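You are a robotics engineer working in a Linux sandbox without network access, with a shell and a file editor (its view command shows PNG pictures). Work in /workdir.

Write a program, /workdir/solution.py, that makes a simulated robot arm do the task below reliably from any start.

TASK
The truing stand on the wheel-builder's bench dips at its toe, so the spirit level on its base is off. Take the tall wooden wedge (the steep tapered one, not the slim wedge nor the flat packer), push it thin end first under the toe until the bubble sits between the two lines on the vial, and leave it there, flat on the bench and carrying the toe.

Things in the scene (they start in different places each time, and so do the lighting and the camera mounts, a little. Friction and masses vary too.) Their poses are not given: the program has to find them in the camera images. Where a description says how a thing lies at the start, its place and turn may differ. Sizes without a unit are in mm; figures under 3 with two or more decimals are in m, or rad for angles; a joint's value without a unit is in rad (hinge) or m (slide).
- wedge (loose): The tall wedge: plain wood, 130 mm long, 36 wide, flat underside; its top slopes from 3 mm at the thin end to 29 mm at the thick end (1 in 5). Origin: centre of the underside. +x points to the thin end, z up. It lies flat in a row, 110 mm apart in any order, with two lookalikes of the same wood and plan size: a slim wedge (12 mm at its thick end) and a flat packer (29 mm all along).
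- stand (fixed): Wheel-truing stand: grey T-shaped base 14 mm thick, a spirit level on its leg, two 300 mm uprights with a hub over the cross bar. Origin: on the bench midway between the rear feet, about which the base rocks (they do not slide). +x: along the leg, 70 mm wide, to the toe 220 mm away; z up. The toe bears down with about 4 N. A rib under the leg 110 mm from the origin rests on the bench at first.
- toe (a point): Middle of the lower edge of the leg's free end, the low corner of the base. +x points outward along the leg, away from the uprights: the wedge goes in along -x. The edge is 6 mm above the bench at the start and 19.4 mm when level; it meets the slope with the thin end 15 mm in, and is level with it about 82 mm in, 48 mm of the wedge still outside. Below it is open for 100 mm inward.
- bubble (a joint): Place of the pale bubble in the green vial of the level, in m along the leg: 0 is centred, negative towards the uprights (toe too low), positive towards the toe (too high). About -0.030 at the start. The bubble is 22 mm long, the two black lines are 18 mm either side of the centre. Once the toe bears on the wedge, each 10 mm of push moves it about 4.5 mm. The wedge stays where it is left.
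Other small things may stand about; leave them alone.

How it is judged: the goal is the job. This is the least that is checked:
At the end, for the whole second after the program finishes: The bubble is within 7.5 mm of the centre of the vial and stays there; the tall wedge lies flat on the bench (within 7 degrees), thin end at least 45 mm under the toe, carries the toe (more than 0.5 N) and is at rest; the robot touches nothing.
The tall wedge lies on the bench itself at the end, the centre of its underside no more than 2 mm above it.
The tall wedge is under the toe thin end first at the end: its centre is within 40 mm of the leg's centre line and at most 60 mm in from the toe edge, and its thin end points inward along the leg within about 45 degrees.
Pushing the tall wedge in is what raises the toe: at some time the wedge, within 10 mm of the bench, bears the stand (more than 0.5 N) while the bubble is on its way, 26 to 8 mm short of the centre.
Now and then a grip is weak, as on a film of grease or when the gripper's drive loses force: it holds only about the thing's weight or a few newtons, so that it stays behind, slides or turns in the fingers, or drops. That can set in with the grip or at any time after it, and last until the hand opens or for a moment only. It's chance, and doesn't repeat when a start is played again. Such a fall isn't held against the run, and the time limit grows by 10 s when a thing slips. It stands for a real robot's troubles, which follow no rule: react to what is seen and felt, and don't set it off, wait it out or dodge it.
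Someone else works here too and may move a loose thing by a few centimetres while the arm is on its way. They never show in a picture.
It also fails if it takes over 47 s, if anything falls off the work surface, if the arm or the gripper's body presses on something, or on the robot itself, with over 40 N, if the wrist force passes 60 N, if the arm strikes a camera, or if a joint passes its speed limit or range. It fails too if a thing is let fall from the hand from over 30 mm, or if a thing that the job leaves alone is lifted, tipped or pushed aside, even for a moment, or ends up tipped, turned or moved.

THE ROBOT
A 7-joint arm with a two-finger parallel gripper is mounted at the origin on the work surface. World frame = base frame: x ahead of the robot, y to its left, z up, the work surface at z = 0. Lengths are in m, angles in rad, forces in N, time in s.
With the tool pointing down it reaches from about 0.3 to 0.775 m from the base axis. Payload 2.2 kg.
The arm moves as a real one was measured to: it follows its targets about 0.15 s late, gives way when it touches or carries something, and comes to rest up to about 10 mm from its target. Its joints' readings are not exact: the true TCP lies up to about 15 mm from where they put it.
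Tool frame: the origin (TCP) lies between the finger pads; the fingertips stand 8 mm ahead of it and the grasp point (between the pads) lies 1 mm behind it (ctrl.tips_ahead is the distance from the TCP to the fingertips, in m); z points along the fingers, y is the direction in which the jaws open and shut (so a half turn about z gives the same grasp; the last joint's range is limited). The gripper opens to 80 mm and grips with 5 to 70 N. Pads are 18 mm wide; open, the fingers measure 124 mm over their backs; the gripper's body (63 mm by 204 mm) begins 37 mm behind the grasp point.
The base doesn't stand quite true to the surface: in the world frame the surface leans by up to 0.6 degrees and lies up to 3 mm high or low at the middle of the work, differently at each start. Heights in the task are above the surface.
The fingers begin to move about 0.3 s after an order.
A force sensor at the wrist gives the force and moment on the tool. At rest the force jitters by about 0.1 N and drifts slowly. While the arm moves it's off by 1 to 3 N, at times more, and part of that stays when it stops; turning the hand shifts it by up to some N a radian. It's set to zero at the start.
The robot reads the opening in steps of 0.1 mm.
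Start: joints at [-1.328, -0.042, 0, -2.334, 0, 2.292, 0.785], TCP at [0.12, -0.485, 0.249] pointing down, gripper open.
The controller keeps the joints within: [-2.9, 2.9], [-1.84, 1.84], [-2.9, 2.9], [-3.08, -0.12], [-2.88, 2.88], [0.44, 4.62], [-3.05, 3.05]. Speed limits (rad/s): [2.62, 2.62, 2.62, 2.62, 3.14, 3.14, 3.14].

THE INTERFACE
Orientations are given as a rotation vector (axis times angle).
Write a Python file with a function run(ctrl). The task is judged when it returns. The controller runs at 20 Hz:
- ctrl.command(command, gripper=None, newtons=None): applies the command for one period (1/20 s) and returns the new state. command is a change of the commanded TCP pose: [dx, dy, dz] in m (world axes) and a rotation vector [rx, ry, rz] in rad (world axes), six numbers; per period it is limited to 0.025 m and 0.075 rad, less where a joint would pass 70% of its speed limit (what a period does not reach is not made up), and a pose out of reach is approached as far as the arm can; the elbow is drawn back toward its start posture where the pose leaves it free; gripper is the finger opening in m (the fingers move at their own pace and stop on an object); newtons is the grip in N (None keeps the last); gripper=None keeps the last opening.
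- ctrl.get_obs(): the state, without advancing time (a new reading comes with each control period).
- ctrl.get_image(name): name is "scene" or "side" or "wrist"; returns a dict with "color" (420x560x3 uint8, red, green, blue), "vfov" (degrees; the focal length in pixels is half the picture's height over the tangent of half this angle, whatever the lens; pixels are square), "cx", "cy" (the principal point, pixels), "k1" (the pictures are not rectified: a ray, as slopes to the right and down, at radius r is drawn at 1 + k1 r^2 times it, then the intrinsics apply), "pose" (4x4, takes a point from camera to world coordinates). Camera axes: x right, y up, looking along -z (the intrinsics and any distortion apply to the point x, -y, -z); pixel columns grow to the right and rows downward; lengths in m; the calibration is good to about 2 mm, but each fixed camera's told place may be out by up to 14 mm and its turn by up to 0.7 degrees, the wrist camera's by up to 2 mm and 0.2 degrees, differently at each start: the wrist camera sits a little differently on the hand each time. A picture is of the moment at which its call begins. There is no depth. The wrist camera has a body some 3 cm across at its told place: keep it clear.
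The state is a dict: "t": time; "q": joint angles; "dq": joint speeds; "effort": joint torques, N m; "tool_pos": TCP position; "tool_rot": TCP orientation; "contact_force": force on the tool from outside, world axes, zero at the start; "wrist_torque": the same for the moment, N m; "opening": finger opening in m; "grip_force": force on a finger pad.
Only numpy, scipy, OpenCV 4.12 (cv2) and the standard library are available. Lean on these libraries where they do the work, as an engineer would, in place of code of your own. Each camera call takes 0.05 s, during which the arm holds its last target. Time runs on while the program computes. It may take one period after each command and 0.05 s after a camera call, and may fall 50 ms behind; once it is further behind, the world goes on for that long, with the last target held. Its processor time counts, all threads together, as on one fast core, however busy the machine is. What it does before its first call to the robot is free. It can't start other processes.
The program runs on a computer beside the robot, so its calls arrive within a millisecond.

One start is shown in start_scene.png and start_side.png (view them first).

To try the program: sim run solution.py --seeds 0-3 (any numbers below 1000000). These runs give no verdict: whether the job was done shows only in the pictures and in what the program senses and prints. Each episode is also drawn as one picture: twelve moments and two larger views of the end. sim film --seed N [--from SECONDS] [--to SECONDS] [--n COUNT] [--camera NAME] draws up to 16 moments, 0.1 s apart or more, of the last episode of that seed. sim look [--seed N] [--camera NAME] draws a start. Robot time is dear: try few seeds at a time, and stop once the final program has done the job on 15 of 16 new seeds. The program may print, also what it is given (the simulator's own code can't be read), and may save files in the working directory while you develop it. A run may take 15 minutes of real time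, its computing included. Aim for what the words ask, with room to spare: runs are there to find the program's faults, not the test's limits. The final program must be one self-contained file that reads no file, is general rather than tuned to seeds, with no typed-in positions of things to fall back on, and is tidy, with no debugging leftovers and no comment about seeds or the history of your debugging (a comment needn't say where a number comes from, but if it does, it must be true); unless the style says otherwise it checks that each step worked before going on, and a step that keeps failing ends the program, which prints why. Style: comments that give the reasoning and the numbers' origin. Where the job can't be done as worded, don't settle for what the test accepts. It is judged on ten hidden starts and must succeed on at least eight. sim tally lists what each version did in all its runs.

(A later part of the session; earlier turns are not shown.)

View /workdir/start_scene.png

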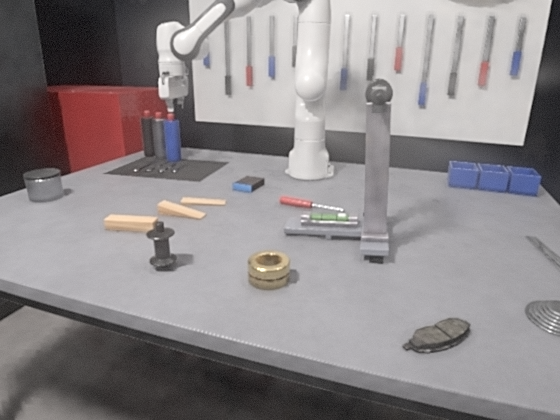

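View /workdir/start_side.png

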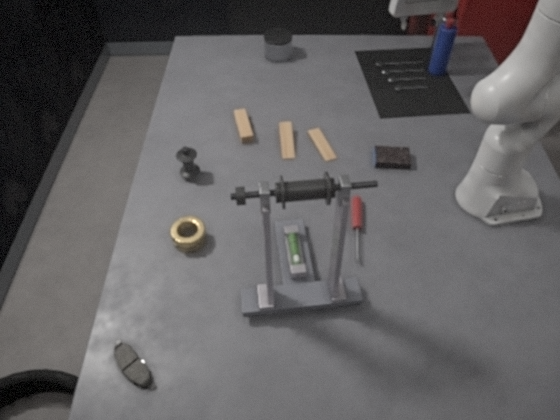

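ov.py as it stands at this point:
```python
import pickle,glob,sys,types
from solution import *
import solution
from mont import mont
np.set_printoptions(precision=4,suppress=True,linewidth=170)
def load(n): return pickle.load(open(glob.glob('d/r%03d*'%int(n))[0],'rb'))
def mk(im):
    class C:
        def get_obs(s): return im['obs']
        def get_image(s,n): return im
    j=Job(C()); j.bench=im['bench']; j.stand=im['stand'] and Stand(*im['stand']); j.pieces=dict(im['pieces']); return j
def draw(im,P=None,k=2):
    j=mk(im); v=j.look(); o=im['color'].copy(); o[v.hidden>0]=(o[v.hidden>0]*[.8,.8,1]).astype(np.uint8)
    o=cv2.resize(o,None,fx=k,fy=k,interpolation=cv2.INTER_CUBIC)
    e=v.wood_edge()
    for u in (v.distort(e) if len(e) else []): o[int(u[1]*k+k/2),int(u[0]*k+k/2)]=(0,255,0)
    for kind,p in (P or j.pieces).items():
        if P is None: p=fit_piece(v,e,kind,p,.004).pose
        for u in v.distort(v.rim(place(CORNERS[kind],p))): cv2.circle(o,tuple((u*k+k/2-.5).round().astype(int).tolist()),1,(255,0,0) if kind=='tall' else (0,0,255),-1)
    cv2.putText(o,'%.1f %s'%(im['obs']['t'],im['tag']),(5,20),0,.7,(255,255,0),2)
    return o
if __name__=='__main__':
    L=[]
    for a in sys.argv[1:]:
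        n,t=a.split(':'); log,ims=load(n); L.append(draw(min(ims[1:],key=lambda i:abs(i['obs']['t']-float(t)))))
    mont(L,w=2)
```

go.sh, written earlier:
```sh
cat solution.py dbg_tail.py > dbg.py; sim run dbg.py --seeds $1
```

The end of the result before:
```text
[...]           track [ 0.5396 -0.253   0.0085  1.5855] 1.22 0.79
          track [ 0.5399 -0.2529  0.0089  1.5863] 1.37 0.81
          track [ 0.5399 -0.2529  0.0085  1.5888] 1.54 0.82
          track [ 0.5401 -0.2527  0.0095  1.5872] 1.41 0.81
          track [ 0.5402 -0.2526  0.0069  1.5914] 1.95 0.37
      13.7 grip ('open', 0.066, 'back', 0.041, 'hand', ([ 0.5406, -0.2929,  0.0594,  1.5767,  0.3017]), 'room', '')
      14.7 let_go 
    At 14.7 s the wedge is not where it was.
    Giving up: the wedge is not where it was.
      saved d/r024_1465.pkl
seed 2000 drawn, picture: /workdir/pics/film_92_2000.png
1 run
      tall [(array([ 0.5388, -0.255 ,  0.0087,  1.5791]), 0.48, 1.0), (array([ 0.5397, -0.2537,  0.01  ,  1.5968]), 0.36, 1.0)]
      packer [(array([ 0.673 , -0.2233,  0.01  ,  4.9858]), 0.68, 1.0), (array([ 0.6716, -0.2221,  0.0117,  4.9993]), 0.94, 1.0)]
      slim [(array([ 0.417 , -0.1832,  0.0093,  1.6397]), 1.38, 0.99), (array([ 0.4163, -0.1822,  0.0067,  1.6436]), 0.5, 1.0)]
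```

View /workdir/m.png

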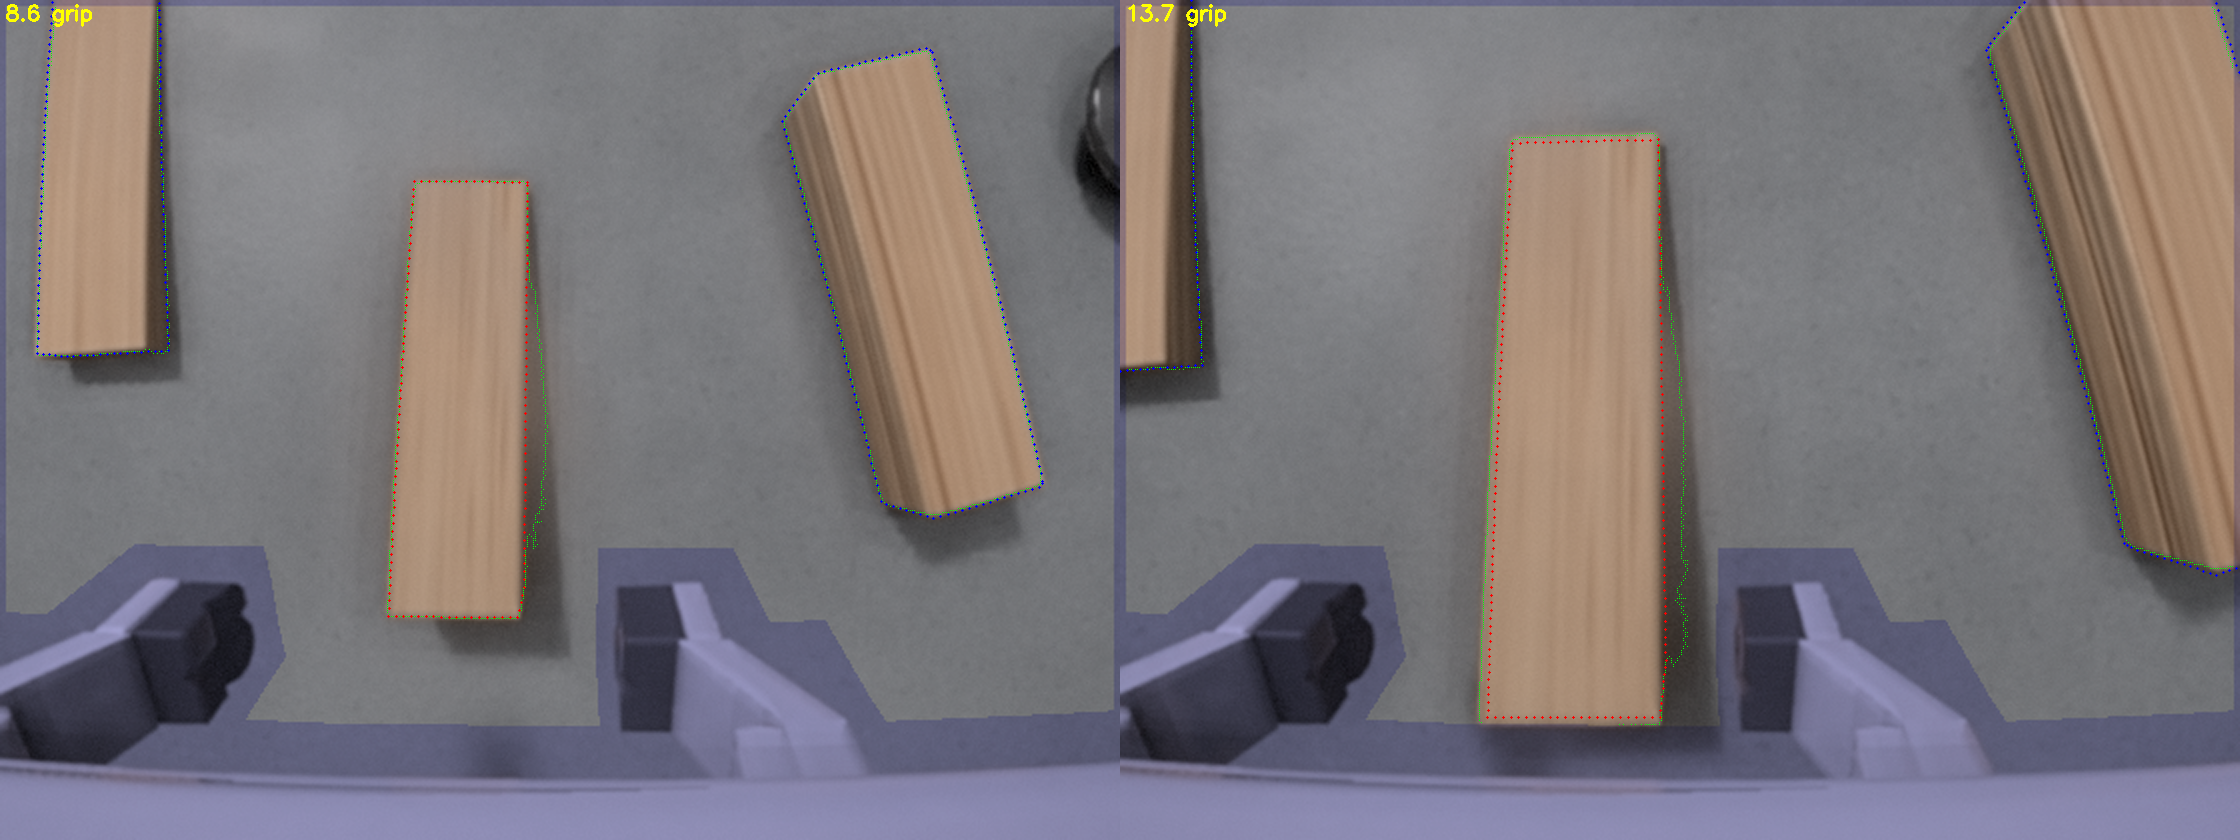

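```bash
cd /workdir; cat > t17.py <<'E'
from ov import *
np.set_printoptions(precision=0,linewidth=220)
def prof(n,t,row,a,b):
    log,ims=load(n); im=min(ims[2:],key=lambda i:abs(i['obs']['t']-t)); v=View(im)
    print(n,t,'bench',np.median(v.brightness)); print(' B',v.brightness[row,a:b].astype(int)); print(' W',(v.warm[row,a:b]*1000).astype(int))
prof(24,13.7,230,260,295); prof(24,13.7,150,15,50); prof(15,32.9,285,262,292)
# side faces against nearby shadow, from the fitted models
for n in [1,4,5,6,7,10,11,12,13,14,15,17,18,19,20,22,23,24]:
    log,ims=load(n); S=[];H=[];T=[]
    for im in [i for i in ims if i['tag']=='grip' and len(i['pieces'])==3 and i['obs']['t']<10][1:3]:
        j=mk(im); v=j.look(); m=np.zeros(v.shape,np.uint8)
        for k,p in j.pieces.items(): cv2.fillPoly(m,[v.distort(v.rim(place(CORNERS[k],p))).round().astype(np.int32)],1)
        ins=(cv2.erode(m,disc(9))>0)&(v.hidden==0); out=(cv2.dilate(m,disc(25))>0)&(cv2.dilate(m,disc(11))==0)&(v.hidden==0)
        dark=v.brightness<.85*np.median(v.brightness)
        S+=list(v.warm[ins&dark]);T+=list(v.warm[ins&~dark]);H+=list(v.warm[out])
    f=lambda x,q:(np.percentile(x,q)*1e3 if len(x)>30 else None)
    print(n,'top',f(T,[2,50]),'dark side',f(S,[5,50]),'shadow',f(H,[95,99.5]))
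E
python3 t17.py
```

```text
24 13.7 bench 368.0
 B [443 446 452 447 432 419 398 377 346 319 284 269 254 240 239 241 246 231 238 244 244 238 242 247 241 259 258 289 319 332 340 342 345 348 346]
 W [113 112 111 110 109 110 110 111 111 108 104  95  86  83  76  71  67  70  65  63  56  57  53  48  49  40  36  30  22  19  16  13  13  13  10]
24 13.7 bench 368.0
 B [438 436 445 440 450 435 398 332 251 219 213 214 213 192 163 166 182 188 182 185 159 158 167 147 143 141 152 162 162 176 205 271 320 341 349]
 W [120 123 121 118 113 113 115 124 144 146 141 128 124 127 140 138 128 124 128 117 127 122 107 101  86  58  38  21  21  15   9   2   0   0  -2]
15 32.9 bench 414.0
 B [371 358 355 349 351 325 276 213 173 153 159 147 155 151 163 158 151 157 164 179 182 189 202 226 246 284 305 314 313 319]
 W [127 134 129 126 118 112 114 119 118 103  89  84  75  71  67  63  60  58  51  47  37  31  30  19  18  12  11  11   8   8]
1 top [107. 127.] dark side [135. 146.] shadow [ 7. 10.]
4 top [ 98. 116.] dark side None shadow [36. 45.]
5 top [ 90. 119.] dark side [139. 160.] shadow [17. 25.]
6 top [ 97. 109.] dark side [ 11. 123.] shadow [12. 16.]
7 top [ 85. 109.] dark side [112. 121.] shadow [25. 69.]
10 top None dark side None shadow None
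11 top [ 98. 109.] dark side [108. 123.] shadow [ 7. 12.]
12 top [107. 118.] dark side [118. 133.] shadow [ 8. 24.]
13 top [112. 126.] dark side [126. 133.] shadow [11. 36.]
14 top [ 84. 117.] dark side [108. 118.] shadow [14. 23.]
15 top None dark side None shadow None
17 top [117. 131.] dark side [129. 146.] shadow [14. 20.]
18 top [110. 122.] dark side [123. 138.] shadow [4. 7.]
19 top None dark side None shadow None
20 top [111. 126.] dark side [139. 167.] shadow [16. 22.]
22 top [113. 128.] dark side [123. 125.] shadow [ 9. 12.]
23 top [ 53. 104.] dark side [ 96. 113.] shadow [17. 31.]
24 top None dark side None shadow None
```

```bash
cd /workdir && cat solution.py; cat go.sh ov.py t13.py t15.py t16.py
```

```text
"""Level the truing stand by pushing the tall wedge under its toe.

The fixed cameras only say where to look. All that needs millimetres is measured
with the wrist camera, whose pose shares the error of the joint readings, so that
most of it drops out. The job is one loop: find the wedge, grip it, carry it to the
toe unless it lies there already, slide it in, let go, read the bubble. A slip or
a moved wedge just starts another round.

Lengths are in m. A piece's pose is (x, y, z, yaw) of the centre of its underside,
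yaw towards its thin end. A hand pose is (x, y, z, yaw, tilt) of the TCP, yaw towards
the camera's side of the hand.
"""
from collections import deque, namedtuple
from itertools import permutations, product

import cv2
import numpy as np
from scipy.ndimage import gaussian_filter1d, grey_closing
from scipy.optimize import least_squares
from scipy.spatial import cKDTree
from scipy.spatial.transform import Rotation

cv2.setNumThreads(1)

# From the task's description.
DT = 0.05
TIME_LIMIT = 47.0
LENGTH, WIDTH = 0.130, 0.036
HEIGHTS = {"tall": (0.029, 0.003), "slim": (0.012, 0.003), "packer": (0.029, 0.029)}
LEG_WIDTH, LEG_LENGTH = 0.070, 0.220
LEVEL_DEPTH = 0.082        # thin end this far under the toe when the stand is level
BUBBLE_PER_PUSH = 0.45
BUBBLE_LENGTH = 0.022
LINE_OFFSET = 0.018
BUBBLE_ALLOWED = 0.0075

# Measured in wrist pictures of the level.
VIAL_FROM_TOE = 0.108
VIAL_LENGTH = 0.095
VIAL_HEIGHT = 0.056

# The hand leans back from the thin end, which brings that end into the wrist camera's
# view and keeps the hand off the stand.
TILT = 0.30
GRIP_BACK = 0.041          # behind the wedge's centre: 24 mm short of the toe when level
GRIP_DEPTH = 0.007         # TCP below the slope: fingertips 7 mm and body 44 mm over the bench
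GRIP_FORCE = 40.0
FINGER_THICKNESS = 0.022   # (124 mm over the backs - 80 mm opening) / 2
LIFT = 0.075               # takes the body over the tallest thing seen near the work, 105 mm
CLEAR_HEIGHT = 0.092       # of the TCP, likewise; below it the hand goes straight up or down
MAX_STRETCH = 0.68         # shoulder to wrist: keeps the elbow bent by 0.65 rad
STAND_OFF = 0.015          # thin end to toe at set-down: more than the arm's 10 mm error
EXTRA_PUSH = 0.004         # by the bubble, a push to LEVEL_DEPTH by sight ends 3 to 5 mm short
PRESS = 3.5                # N onto the bench, above the force sensor's 3 N error
JAM_FORCE = 22.0           # N; lifting a 4 N toe against friction takes under half of it
BUBBLE_BORNE = -0.025      # past this the bubble has left its start: the toe is on the wedge
BUBBLE_GOAL = 0.004        # about half of what is allowed
UP = np.array([0.0, 0.0, 1.0])

Fit = namedtuple("Fit", "pose misfit cover")
Stand = namedtuple("Stand", "toe yaw")


class Retry(Exception):
    """A step did not work; another round may."""


def heading(yaw):
    return np.array([np.cos(yaw), np.sin(yaw), 0.0])


def wrap(angle):
    return (angle + np.pi) % (2 * np.pi) - np.pi


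def place(points, pose):
    """Points of a body lying at pose, in world coordinates."""
    c, s = np.cos(pose[3]), np.sin(pose[3])
    return points @ np.array([[c, s, 0], [-s, c, 0], [0, 0, 1]]) + pose[:3]


def box(xs, ys, zs):
    return np.array(list(product(xs, ys, zs)), float)


def corners(kind):
    thick, thin = HEIGHTS[kind]
    if kind == "packer":       # its edges are rounded, much like a 1.5 mm chamfer
        half = np.array([LENGTH, WIDTH, thick]) / 2
        signs = box(*[(-1, 1)] * 3)
        return np.vstack([signs * (half - 0.0015 * (1 - axis)) for axis in np.eye(3)]) + half[2] * UP
    ys = (-WIDTH / 2, WIDTH / 2)
    return np.vstack([box([-LENGTH / 2], ys, (0, thick)), box([LENGTH / 2], ys, (0, thin))])


CORNERS = {kind: corners(kind) for kind in HEIGHTS}


def hull(points):
    return points[cv2.convexHull(points.astype(np.float32), returnPoints=False)[:, 0]]


def outside(polygon, points):
    """How far each point lies outside a convex polygon (negative inside)."""
    edges = np.roll(polygon, -1, axis=0) - polygon
    normals = np.c_[edges[:, 1], -edges[:, 0]] / np.linalg.norm(edges, axis=1)[:, None]
    return (points @ normals.T - (polygon * normals).sum(1)).max(1)


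def gap(a, b):
    """Clearance between two convex bodies seen from above (negative if they overlap)."""
    a, b = hull(a[:, :2]), hull(b[:, :2])
    along = np.linspace(0, 1, 14)[:, None, None]
    rims = [(p + along * (np.roll(p, -1, axis=0) - p)).reshape(-1, 2) for p in (a, b)]
    return min(outside(a, rims[1]).min(), outside(b, rims[0]).min())


# ---------------------------------------------------------------- seeing

class View:
    """One picture with its camera model and the colour measures for wood and vial."""

    def __init__(self, image):
        self.shape = image["color"].shape[:2]
        self.focal = self.shape[0] / 2 / np.tan(np.radians(image["vfov"]) / 2)
        self.K = np.array([[self.focal, 0, image["cx"]], [0, self.focal, image["cy"]], [0, 0, 1]])
        self.distortion = np.array([image["k1"], 0, 0, 0])
        self.origin = image["pose"][:3, 3]
        self.axes = image["pose"][:3, :3] * [1, -1, -1]     # OpenCV's camera axes
        # Colour differences over brightness hardly change in shadow. The grey bench
        # fills most of a picture, so the median is the light's tint.
        r, g, b = cv2.split(image["color"].astype(np.float32))
        self.brightness = r + g + b
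        warm, green = (r - b) / (self.brightness + 30), (g - (r + b) / 2) / (self.brightness + 30)
        self.warm = warm - np.median(warm[::6, ::6])
        self.green = green - np.median(green[::6, ::6])
        # Wood is 0.08 to 0.15 warm, the shadow beside it up to 0.05. It is hardly green: the
        # vial is far greener, red paint far less.
        wood = (self.warm > 0.055) & (np.abs(self.green) < 0.3 * self.warm) & (self.brightness > 60)
        # Colour is blurred by some 2 pixels and bleeds into shadows: the true edge is
        # where it has fallen to about half of its strength close by.
        strength = self.warm * (self.brightness + 30)
        self.wood = (wood & (strength > 0.55 * cv2.dilate(strength, disc(7)))).astype(np.uint8)
        self.hidden = np.ones(self.shape, np.uint8)
        self.hidden[3:-3, 3:-3] = 0

    def ideal(self, points):
        """World points to undistorted pixels, counted from the principal point."""
        local = (points - self.origin) @ self.axes
        return self.focal * local[:, :2] / np.maximum(local[:, 2:], 0.005)

    def distort(self, ideal):
        r2 = np.minimum((ideal ** 2).sum(1, keepdims=True) / self.focal ** 2, 3.0)
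        return ideal * (1 + self.distortion[0] * r2) + self.K[:2, 2]

    def undistort(self, pixels):
        pixels = np.asarray(pixels, float).reshape(-1, 1, 2)
        return self.focal * cv2.undistortPoints(pixels, self.K, self.distortion)[:, 0]

    def on_plane(self, pixels, z):
        ideal = self.undistort(pixels)
        rays = np.c_[ideal, np.full(len(ideal), self.focal)] @ self.axes.T
        return self.origin + rays * (z - self.origin[2]) / rays[:, 2:]

    def rim(self, points, spacing=4.0):
        """Ideal pixels spread along the silhouette of a convex body."""
        polygon = hull(self.ideal(points))
        return np.vstack([np.linspace(a, b, int(np.linalg.norm(b - a) / spacing) + 1, endpoint=False)
                          for a, b in zip(polygon, np.roll(polygon, -1, axis=0))])

    def hide(self, points):
        """Mark what a convex body covers: a wood edge there is not the wood's own."""
        cv2.fillPoly(self.hidden, [self.distort(self.rim(points, 25.0)).round().astype(np.int32)], 1)

    def visible(self, pixels):
        u, v = np.round(pixels).astype(int).T
        return self.hidden[v.clip(0, self.shape[0] - 1), u.clip(0, self.shape[1] - 1)] == 0

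    def wood_edge(self):
        """Ideal pixels on the free outline of all the wood in the picture."""
        pixels = np.vstack([np.zeros((1, 2))] + blobs(self.wood, 300))
        pixels = pixels[self.visible(pixels)]
        return self.undistort(pixels) if len(pixels) else pixels


def disc(size):
    return cv2.getStructuringElement(cv2.MORPH_ELLIPSE, (size, size))


def blobs(mask, min_area):
    found, _ = cv2.findContours(mask, cv2.RETR_EXTERNAL, cv2.CHAIN_APPROX_NONE)
    return [c[:, 0].astype(float) for c in found if cv2.contourArea(c) >= min_area]


def rectangle(points):
    """Centre, length, width and yaw of the smallest rectangle around world points."""
    centre, (a, b), degrees = cv2.minAreaRect(points[:, :2].astype(np.float32))
    return np.r_[centre, points[0, 2]], max(a, b), min(a, b), np.radians(degrees + 90 * (b > a))


def fit_piece(view, edge, kind, guess, z_sigma):
    """Fit a piece's silhouette to the wood's outline. Its known size gives its height.

    misfit is the rms distance in pixels, cover the share of the silhouette's visible
    rim that has wood outline on it.
    """
    def distance(pose, points):
        return outside(hull(view.ideal(place(CORNERS[kind], pose))), points)

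    def residuals(x, points):
        # x is the pose and the pixel or so by which blur and threshold swell the outline.
        # The weak pull towards the guess only settles what the picture leaves open.
        return np.r_[distance(x[:4], points) - x[4], (x - guess) / [0.001, 0.001, z_sigma / 3, 0.3, 0.4]]

    x = guess = np.r_[guess, 0.0]
    pixels_per_m = view.focal / np.linalg.norm(view.origin - guess[:3])
    near = max(3.0, 0.0015 * pixels_per_m)
    for gate in (0.014 * pixels_per_m, 0.006 * pixels_per_m, near + 1):
        points = edge[np.abs(distance(x[:4], edge)) < gate]
        if len(points) < 60:
            return Fit(x[:4], np.inf, 0.0)
        points = points[::len(points) // 150 + 1]
        x = least_squares(residuals, x, args=(points,), loss="soft_l1", max_nfev=15,
                          x_scale=[0.001, 0.001, 0.001, 0.01, 1], ftol=1e-3).x
    pose = x[:4]
    rim = view.rim(place(CORNERS[kind], pose))
    rim = rim[view.visible(view.distort(rim))]
    cover = np.mean(cKDTree(edge).query(rim)[0] < near) if len(rim) > 15 else 0.0
    return Fit(pose, np.sqrt(np.mean(distance(pose, points) ** 2)), cover)


def is_good(fit):
    # The two ends make up a fifth of the rim, so the long sides alone do not pass.
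    return fit.misfit < 2.4 and fit.cover > 0.83


def find_pieces(views, bench, z_sigma):
    """For each wooden thing, every kind's fits to it: per direction, one for each view."""
    first, edges = views[0], [view.wood_edge() for view in views]
    # Eroding the mask by half a piece's width parts pieces that touch at a corner.
    parted = cv2.erode(first.wood, disc(int(0.5 * WIDTH * first.focal / (first.origin[2] - bench)) | 1))
    things = []
    for blob in blobs(parted, 100):
        centre, length, width, yaw = rectangle(first.on_plane(blob, bench + 0.015))
        length += WIDTH / 2
        if not (0.035 < length < 0.17 and 0.008 < width < 0.05):
            continue
        # One end may be under the toe or behind a finger: measure the length from the other.
        beyond = centre + np.outer((1, -1), heading(yaw)) * (length / 2 + 0.006)
        front, back = first.visible(first.distort(first.ideal(beyond))).astype(int)
        centre += (back - front) * heading(yaw) * (LENGTH - length) / 2
        thing = {kind: [] for kind in HEIGHTS}
        for kind, turn in product(HEIGHTS, (yaw, yaw + np.pi)):
            guess = np.r_[centre[:2], bench, turn]
            fits = []
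            for view, edge in zip(views, edges):
                fits.append(fit_piece(view, edge, kind, guess, z_sigma))
                guess = np.r_[fits[-1].pose[:2], bench, fits[-1].pose[3]]
            thing[kind].append(fits)
        if any(is_good(fits[0]) for options in thing.values() for fits in options):
            things.append(thing)
    return things


def rank_namings(things, bench, bench_sigma, known):
    """Every way to name the things, likeliest first, as (cost, {kind: its fits}).

    Taken for the wrong kind, a piece fits worse, seems to lie some 10 mm above or below
    the others, and, its top having another slope, seems to turn between two viewpoints.
    Pieces named before (known) are likely to be near where they were.
    """
    ranking = []
    for kinds in permutations(HEIGHTS, len(things)):
        for choice in product(*(thing[kind] for thing, kind in zip(things, kinds))):
            poses = np.array([[fit.pose for fit in fits] for fits in choice])
            z, yaw = poses[..., 2], poses[..., 3]
            cost = (sum((min(fit.misfit, 3) / 0.3) ** 2 + 30 * (1 - fit.cover) for fits in choice for fit in fits)
                    + np.sum((z - z.mean(0)) ** 2) / 0.003 ** 2 + (z.mean() - bench) ** 2 / bench_sigma ** 2
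                    + np.sum(np.ptp(yaw, axis=1) ** 2) / 0.012 ** 2
                    + sum(min(np.linalg.norm(pose[:2] - known[kind][:2]) / 0.03, 4.0) ** 2
                          for kind, pose in zip(kinds, poses[:, -1]) if kind in known))
            ranking.append((cost, dict(zip(kinds, choice))))
    return sorted(ranking, key=lambda naming: naming[0])


def identify(views, bench, bench_sigma, known):
    """Name the wooden pieces seen in two wrist pictures: {kind: pose}, empty if in doubt."""
    things = find_pieces(views, bench, 3 * bench_sigma)
    if not 1 <= len(things) <= 3:
        return {}
    ranking = rank_namings(things, bench, bench_sigma, known)
    cost, best = ranking[0]
    if "tall" not in best or not all(is_good(fit) for fit in best["tall"]):
        return {}
    if abs(best["tall"][-1].pose[2] - bench) > 4 * bench_sigma:      # it does not lie on the bench
        return {}
    # A piece moved between the pictures spoils the comparison: its fits are apart, or one is bad.
    whole = [fits for fits in best.values() if all(is_good(fit) for fit in fits)]
    if any(np.linalg.norm(first.pose[:2] - second.pose[:2]) > 0.009 for first, second in whole):
        return {}
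    rival = next(c for c, naming in ranking if naming.get("tall") is not best["tall"])
    if rival - cost < (8.0 if len(whole) == len(best) else 40.0):
        return {}
    return {kind: (fits[-1] if is_good(fits[-1]) else fits[0]).pose for kind, fits in best.items()
            if kind not in known or any(is_good(fit) for fit in fits)}


def find_posts(view, bench):
    """Footprints of dark things that may stand as high as the gripper's body."""
    dark = (view.brightness < 0.55 * np.median(view.brightness[::6, ::6])) & (view.hidden == 0) & (view.wood == 0)
    # Closing bridges highlights; opening removes the narrow shadows of the wood.
    dark = cv2.morphologyEx(cv2.morphologyEx(dark.astype(np.uint8), cv2.MORPH_CLOSE, disc(7)), cv2.MORPH_OPEN, disc(19))
    posts = []
    for blob in blobs(dark, 500):
        # Something upright fills its outline at a low and at a high level alike.
        low, high = (hull(view.on_plane(blob, bench + z)[:, :2]).astype(np.float32) for z in (0.02, 0.05))
< truncated lines 317-719 >
...0.003 * (back < GRIP_BACK)
            options.append((score, room, back, opening))
        _, room, self.back, self.opening = max(options)
        return room

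    def plan_entry(self, back):
        """Where to set the wedge down: straight before the toe or, if something is near, at a slant."""
        options = []
        for turn, offset in product((0, 0.15, -0.15, 0.3, -0.3, 0.45, -0.45), (0, 0.012, -0.012)):
            # At a slant a corner of the thin end leads.
            pose = self.wedge_at(-STAND_OFF - WIDTH / 2 * abs(np.sin(turn)), offset, turn)
            room = self.room(pose, back, WIDTH, carried=True)
            if room > 0.012 and not options:
                return room, pose
            options.append((min(room, 0.012) - 0.008 * abs(turn) - 0.1 * abs(offset), room, pose))
        return max(options, key=lambda option: option[0])[1:]

    def grip_pose(self, wedge, above=0.0):
        height = np.interp(self.back, (-LENGTH / 2, LENGTH / 2), HEIGHTS["tall"][::-1]) - GRIP_DEPTH
        height = max(height, 0.013)             # the fingertips' corners are 10 mm below the TCP
        pose = hand_pose(np.r_[(wedge[:3] - self.back * heading(wedge[3]))[:2], self.bench + height], wedge[3])
        # Leaning away from the base costs reach: far out, the hand stands more upright.
        while stretch(pose) > MAX_STRETCH and pose[4] > 0.01:
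            pose[4] -= 0.02
        if stretch(pose) > MAX_STRETCH + 0.025:
            raise Retry("the wedge is out of reach")
        return pose + [0, 0, above, 0, 0]

    def in_lane(self, wedge):
        """Whether the wedge can be slid home from where it lies."""
        depth, offset, turn = self.at_toe(wedge)
        if depth > 0:
            return abs(offset) < 0.045 and abs(turn) < 0.6 and depth < LENGTH
        return depth > -0.05 and abs(offset) < 0.015 and abs(turn) < 0.2

    # ---- handling

    def descend(self):
        """Come down around the wedge, watching it; returns the force while still free.

        One slow, unbroken motion: each joint has a dead band of 0.01 to 0.025 rad, and
        crossing it after a stop swings the hand sideways by up to 8 mm.
        """
        arm = self.arm
        rest, waited, bench = arm.force(), 0, self.bench
        for i in range(150):
            goal = self.grip_pose(self.pieces["tall"])
            goal[2] += bench - self.bench       # lower down the thick end is out of view, and the scale unsure
            height = arm.pose()[2] - goal[2]
            if height < 0.005:          # the lag covers the rest
                return rest
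            if i % 7 == 6 and height > 0.012:
                self.track(others=height > 0.03)
                if height > 0.04:
                    bench = self.bench
                    self.plan_grip(self.pieces["tall"])
            error = arm.error(goal)
            lined_up = (abs(error[:3] @ heading(goal[3] + np.pi / 2)) < 0.0025 and abs(error[5]) < 0.05
                        and np.hypot(*error[:2]) < 0.006 and abs(arm.obs["opening"] - self.opening) < 0.002)
            # At 22 mm the fingertips reach the top of the wood: pause above that until lined up.
            wait = 0.026 < height < 0.038 and not lined_up and waited < 30
            waited += wait
            if height < 0.026 and np.hypot(*error[:2]) > 0.009:
                raise Retry("the hand is not lined up with the wedge")
            limit = np.array([0.002, 0.002, 0, 0.012, 0.012])
            target = arm.target + np.clip(goal - arm.target, -limit, limit)
            target[2] -= 0.0002 if wait else 0.0021 if height > 0.042 else 0.0013
            arm.step(target, free_height=True, gripper=self.opening)
            if height > 0.03:
                rest = rest + 0.3 * (arm.force() - rest)
            elif arm.force()[2] - rest[2] > 5.0:
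                break
        arm.rebase(keep_effort=False)
        self.lose_wedge(self.pieces["tall"])
        raise Retry("the fingers met something on the way down")

    def grip(self):
        """Take hold of the wedge; returns the force while the hand was still free."""
        arm = self.arm
        arm.rise(self.bench + CLEAR_HEIGHT)
        self.plan_grip(self.pieces["tall"])
        arm.go(self.grip_pose(self.pieces["tall"], above=LIFT), gripper=self.opening)
        wedge = self.track(others=True)
        # The outlines of the hand are some 6 mm generous: the fingers taper, the body is rounded.
        if self.plan_grip(wedge) < -0.006 or not self.in_lane(wedge) and self.plan_entry(self.back)[0] < -0.006:
            raise Retry("there is no room for the hand without pushing something aside")
        rest = self.descend()
        wedge = self.track()
        if np.hypot(*arm.error(self.grip_pose(wedge))[:2]) > 0.010:
            raise Retry("the wedge is not between the fingers")
        arm.set_fingers(0.0)
        arm.rebase(keep_effort=True)
        arm.lowering_trim = np.clip(arm.trim, -0.007, 0.007)
        if not arm.holding():
            self.lose_wedge(wedge)
            raise Retry("the fingers did not close on the wedge")
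        self.track()
        return rest

    def slipped(self, reference):
        """Whether the wedge, which should stand still in the wrist picture, has left its outline."""
        if not self.arm.holding():
            return True
        return self.look().wood[reference].mean() < 0.85

    def rim_band(self):
        """Pixels just inside the outline of the gripped wedge."""
        view = self.look()
        body = np.zeros(view.shape, np.uint8)
        rim = view.distort(view.rim(place(CORNERS["tall"], self.pieces["tall"])))
        cv2.fillPoly(body, [rim.round().astype(np.int32)], 1)
        inner, core = (cv2.erode(body & view.wood, np.ones((n, n), np.uint8)) for n in (5, 17))
        return (inner > core) & (view.hidden == 0)

    def carry(self):
        """Lift the wedge and set it down just short of the toe; returns the force before it lands."""
        arm = self.arm
        gripped = (arm.pose(), self.pieces["tall"])
        start, lift = arm.target, np.array([0, 0, LIFT, 0, 0])
        # Nose down by 1.5 mm, so that it is the thin end that lies on the bench.
        goal = self.hand_for(self.plan_entry(self.back)[1]) - [0, 0, 0, 0, 0.015]
        # Leave the row lengthwise, so that a dropped wedge does not land on a lookalike.
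        via = (start + goal) / 2
        ahead = heading(gripped[1][3])
        via[:3] = start[:3] + ahead * max(0.5 * (goal - start)[:3] @ ahead, 0)

        reference = self.rim_band()
        arm.rise(start[2] + LIFT)
        slipped = self.slipped(reference)
        if not slipped:
            for target in arm.path(goal + lift, 0.18, via + lift):
                arm.step(target)
                if not arm.holding():
                    break
            slipped = self.slipped(reference)
        rest = self.set_down(start[2])
        slipped = slipped or not arm.holding()
        self.pieces["tall"] = self.wedge_in(arm.pose(), gripped)
        if not arm.holding():
            self.lose_wedge(self.pieces["tall"])
        if slipped:
            raise Retry("the wedge slipped in the fingers")
        return rest

    def set_down(self, height):
        """Lower the wedge, if still held, until the bench is felt near a height of the hand."""
        arm = self.arm
        arm.settle(0.006, 0.3)
        rest, felt = arm.force(), 0
        while arm.holding() and felt < 2:
            if arm.target[2] < height - 0.03:
                self.lose_wedge(arm.target)
                raise Retry("the bench was not felt under the wedge")
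            above = arm.pose()[2] - height
            # Slow for the last 15 mm. Higher up only a hard push counts as contact, which
            # also lays flat a wedge whose thin end has sunk.
            arm.step(arm.target - [0, 0, np.interp(above, (0.015, 0.04), (0.0008, 0.0038)), 0, 0], free_height=True)
            felt = felt + 1 if arm.force()[2] - rest[2] > (PRESS if above < 0.012 else 15.0) else 0
        return rest

    def slide(self, rest):
        """Slide the gripped wedge along the bench to where the stand is level."""
        arm = self.arm
        wedge = self.track()
        gripped = (arm.pose(), wedge)
        depth = LEVEL_DEPTH + EXTRA_PUSH
        if self.bubble is not None and self.bubble > BUBBLE_BORNE:
            depth = self.at_toe(wedge)[0] - self.bubble / BUBBLE_PER_PUSH
        self.bubble = None
        # Stop with the TCP at least 15 mm from the toe: the pads reach 9 mm ahead of it.
        reach = (wedge[:3] - arm.pose()[:3]) @ heading(wedge[3]) + LENGTH / 2
        goal = self.hand_for(self.wedge_at(min(depth, reach - 0.015)))
        goal[[2, 4]] = arm.target[[2, 4]]
        inward = heading(self.stand.yaw)
        # Start off the way the wedge points, which takes a slanted one clear before it swings.
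        via = arm.target + np.r_[heading(wedge[3]) * 0.4 * ((goal - arm.target)[:3] @ inward), 0, 0]
        path = arm.path(goal, 0.04, via)
        jammed = False
        for i in range(len(path) + 20):
            arm.step(path[min(i, len(path) - 1)], press=(PRESS, rest))
            jammed = np.linalg.norm(arm.force() - rest) > JAM_FORCE
            arrived = i >= len(path) and abs(arm.error(goal)[:3] @ inward) < 0.002
            if jammed or arrived or not arm.holding():
                break
        if jammed:
            arm.rebase(keep_effort=False)
            arm.move(arm.target - np.r_[0.015 * inward, 0, 0], 0.04)
        self.pieces["tall"] = self.wedge_in(arm.pose(), gripped)
        if jammed:
            raise Retry("the wedge jammed against the toe")

    def let_go(self):
        """Open the fingers, if they hold the wedge (it is on the bench by now), and lift them clear."""
        arm = self.arm
        if arm.holding():
            arm.rebase(keep_effort=False)       # or the hand would spring on when the load goes
            if "tall" in self.pieces:
                self.plan_grip(self.pieces["tall"])
            arm.set_fingers(self.opening)
        arm.rise(self.bench + CLEAR_HEIGHT)
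        arm.send(gripper=self.opening)

    def one_round(self):
        if self.stand is None:
            self.find_stand()
        if "tall" not in self.pieces:
            self.survey()
        rest = self.grip()
        if not self.in_lane(self.pieces["tall"]):
            self.bubble = None
            rest = self.carry()
        self.slide(rest)
        self.let_go()
        self.bubble = self.read_bubble()
        if self.bubble < BUBBLE_BORNE:          # the fingers slid along and the wedge stayed behind
            self.lose_wedge(self.wedge_at(0.0))

    def level_enough(self):
        # Another round takes some 10 s: late on, it is not worth the risk for a bubble that is in.
        late = self.arm.obs["t"] > TIME_LIMIT - 15.0
        return self.bubble is not None and abs(self.bubble) < (BUBBLE_ALLOWED - 0.001 if late else BUBBLE_GOAL)

    def run(self):
        for _ in range(6):
            try:
                self.one_round()
                state = f"the bubble is {1000 * self.bubble:+.1f} mm from the centre"
            except Retry as trouble:
                state = str(trouble)
                self.let_go()
            print(f"At {self.arm.obs['t']:.1f} s {state}.")
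            if self.level_enough():
                print("Done: the stand is level.")
                return
        print(f"Giving up: {state}.")


def run(ctrl):
    Job(ctrl).run()
cat solution.py dbg_tail.py > dbg.py; sim run dbg.py --seeds $1
import pickle,glob,sys,types
from solution import *
import solution
from mont import mont
np.set_printoptions(precision=4,suppress=True,linewidth=170)
def load(n): return pickle.load(open(glob.glob('d/r%03d*'%int(n))[0],'rb'))
def mk(im):
    class C:
        def get_obs(s): return im['obs']
        def get_image(s,n): return im
    j=Job(C()); j.bench=im['bench']; j.stand=im['stand'] and Stand(*im['stand']); j.pieces=dict(im['pieces']); return j
def draw(im,P=None,k=2):
    j=mk(im); v=j.look(); o=im['color'].copy(); o[v.hidden>0]=(o[v.hidden>0]*[.8,.8,1]).astype(np.uint8)
    o=cv2.resize(o,None,fx=k,fy=k,interpolation=cv2.INTER_CUBIC)
    e=v.wood_edge()
    for u in (v.distort(e) if len(e) else []): o[int(u[1]*k+k/2),int(u[0]*k+k/2)]=(0,255,0)
    for kind,p in (P or j.pieces).items():
        if P is None: p=fit_piece(v,e,kind,p,.004).pose
        for u in v.distort(v.rim(place(CORNERS[kind],p))): cv2.circle(o,tuple((u*k+k/2-.5).round().astype(int).tolist()),1,(255,0,0) if kind=='tall' else (0,0,255),-1)
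    cv2.putText(o,'%.1f %s'%(im['obs']['t'],im['tag']),(5,20),0,.7,(255,255,0),2)
    return o
if __name__=='__main__':
    L=[]
    for a in sys.argv[1:]:
        n,t=a.split(':'); log,ims=load(n); L.append(draw(min(ims[1:],key=lambda i:abs(i['obs']['t']-float(t)))))
    mont(L,w=2)
from ov import *
for line in open('smap.txt'):
    n,f=line.split(); V=[View(i) for i in pickle.load(open(f,'rb'))]
    w=[wood_in(v) for v in V]; r=rectangle(np.vstack(w[0]+w[1])); vs=[vial_points(v,0) for v in V]
    print(n,len(w[0]),len(w[1]),r[0][:2],np.array(r[1:3]),[None if p is None else p.mean(0)[:2] for p in vs])
log,ims=load(9)
for tag,t,tr,o in log[20:110:8]:
    y,p,_=Rotation.from_rotvec(o['tool_rot']).as_euler('ZYX'); s=stretch(np.r_[o['tool_pos'],y,-p]); print(round(s,3),round(2*np.arccos(min(s/.719,1)),2),round(-o['q'][3]-.467,2))
from ov import *
R=[]
for n in [0,1,3,4,5,6,7,8,10,11,12,13,14,15,17,18]:
    log,ims=load(n); r=[]
    for i in ims:
        if i['name']=='wrist' and i['tag'] in('grip','slide') and 'tall' in i['pieces'] and not (n==3 and i['obs']['t']>23):
            j=mk(i); v=j.look(); p=i['pieces']['tall']; ut=j.in_lane(p) and j.at_toe(p)[0]>0
            if ut and i['obs']['tool_pos'][2]<j.bench+.06: continue
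            f=fit_piece(v,v.wood_edge(),'tall',np.r_[p[:2],j.bench,p[3]],.0001 if ut else .004); r.append((f.misfit,f.cover,i['obs']['t']))
    r=np.array(r); W=[mk(i).look() for i in ims if i['tag']=='survey'][:2]
    rk=rank_namings(find_pieces(W,0,.036),0,.012,{}); riv=next(c for c,nm in rk if nm.get('tall') is not rk[0][1].get('tall'))
    print(n,len(r),'misfit',np.sort(r[:,0])[-2:].round(2),'cover',np.sort(r[:,1])[:3].round(2),r[r[:,1].argmin(),2].round(1),'naming',len(rk[0][1]),round(rk[0][0]),round(riv),[round(read_level(mk(i).look(),i['bench'])[2]*1e3,1) for i in ims if i['name']=='wrist' and i['tag'] in('find_stand','read_bubble')])
from ov import *
for n in (21,18,15,14,8,10,19):
    log,ims=load(n); S=[i for i in ims if i['tag']=='survey']
    for a,b in zip(S,S[1:]):
        if b['obs']['t']-a['obs']['t']<1.6:
            j=mk(b); V=[mk(a).look(),j.look()]; sg=.003 if j.pieces else .012
            r=rank_namings(find_pieces(V,j.bench,3*sg),j.bench,sg,j.pieces); riv=next(c for c,nm in r if nm.get('tall') is not r[0][1].get('tall'))
            print(n,round(b['obs']['t'],1),round(r[0][0]),round(riv),identify(V,j.bench,sg,j.pieces))
```

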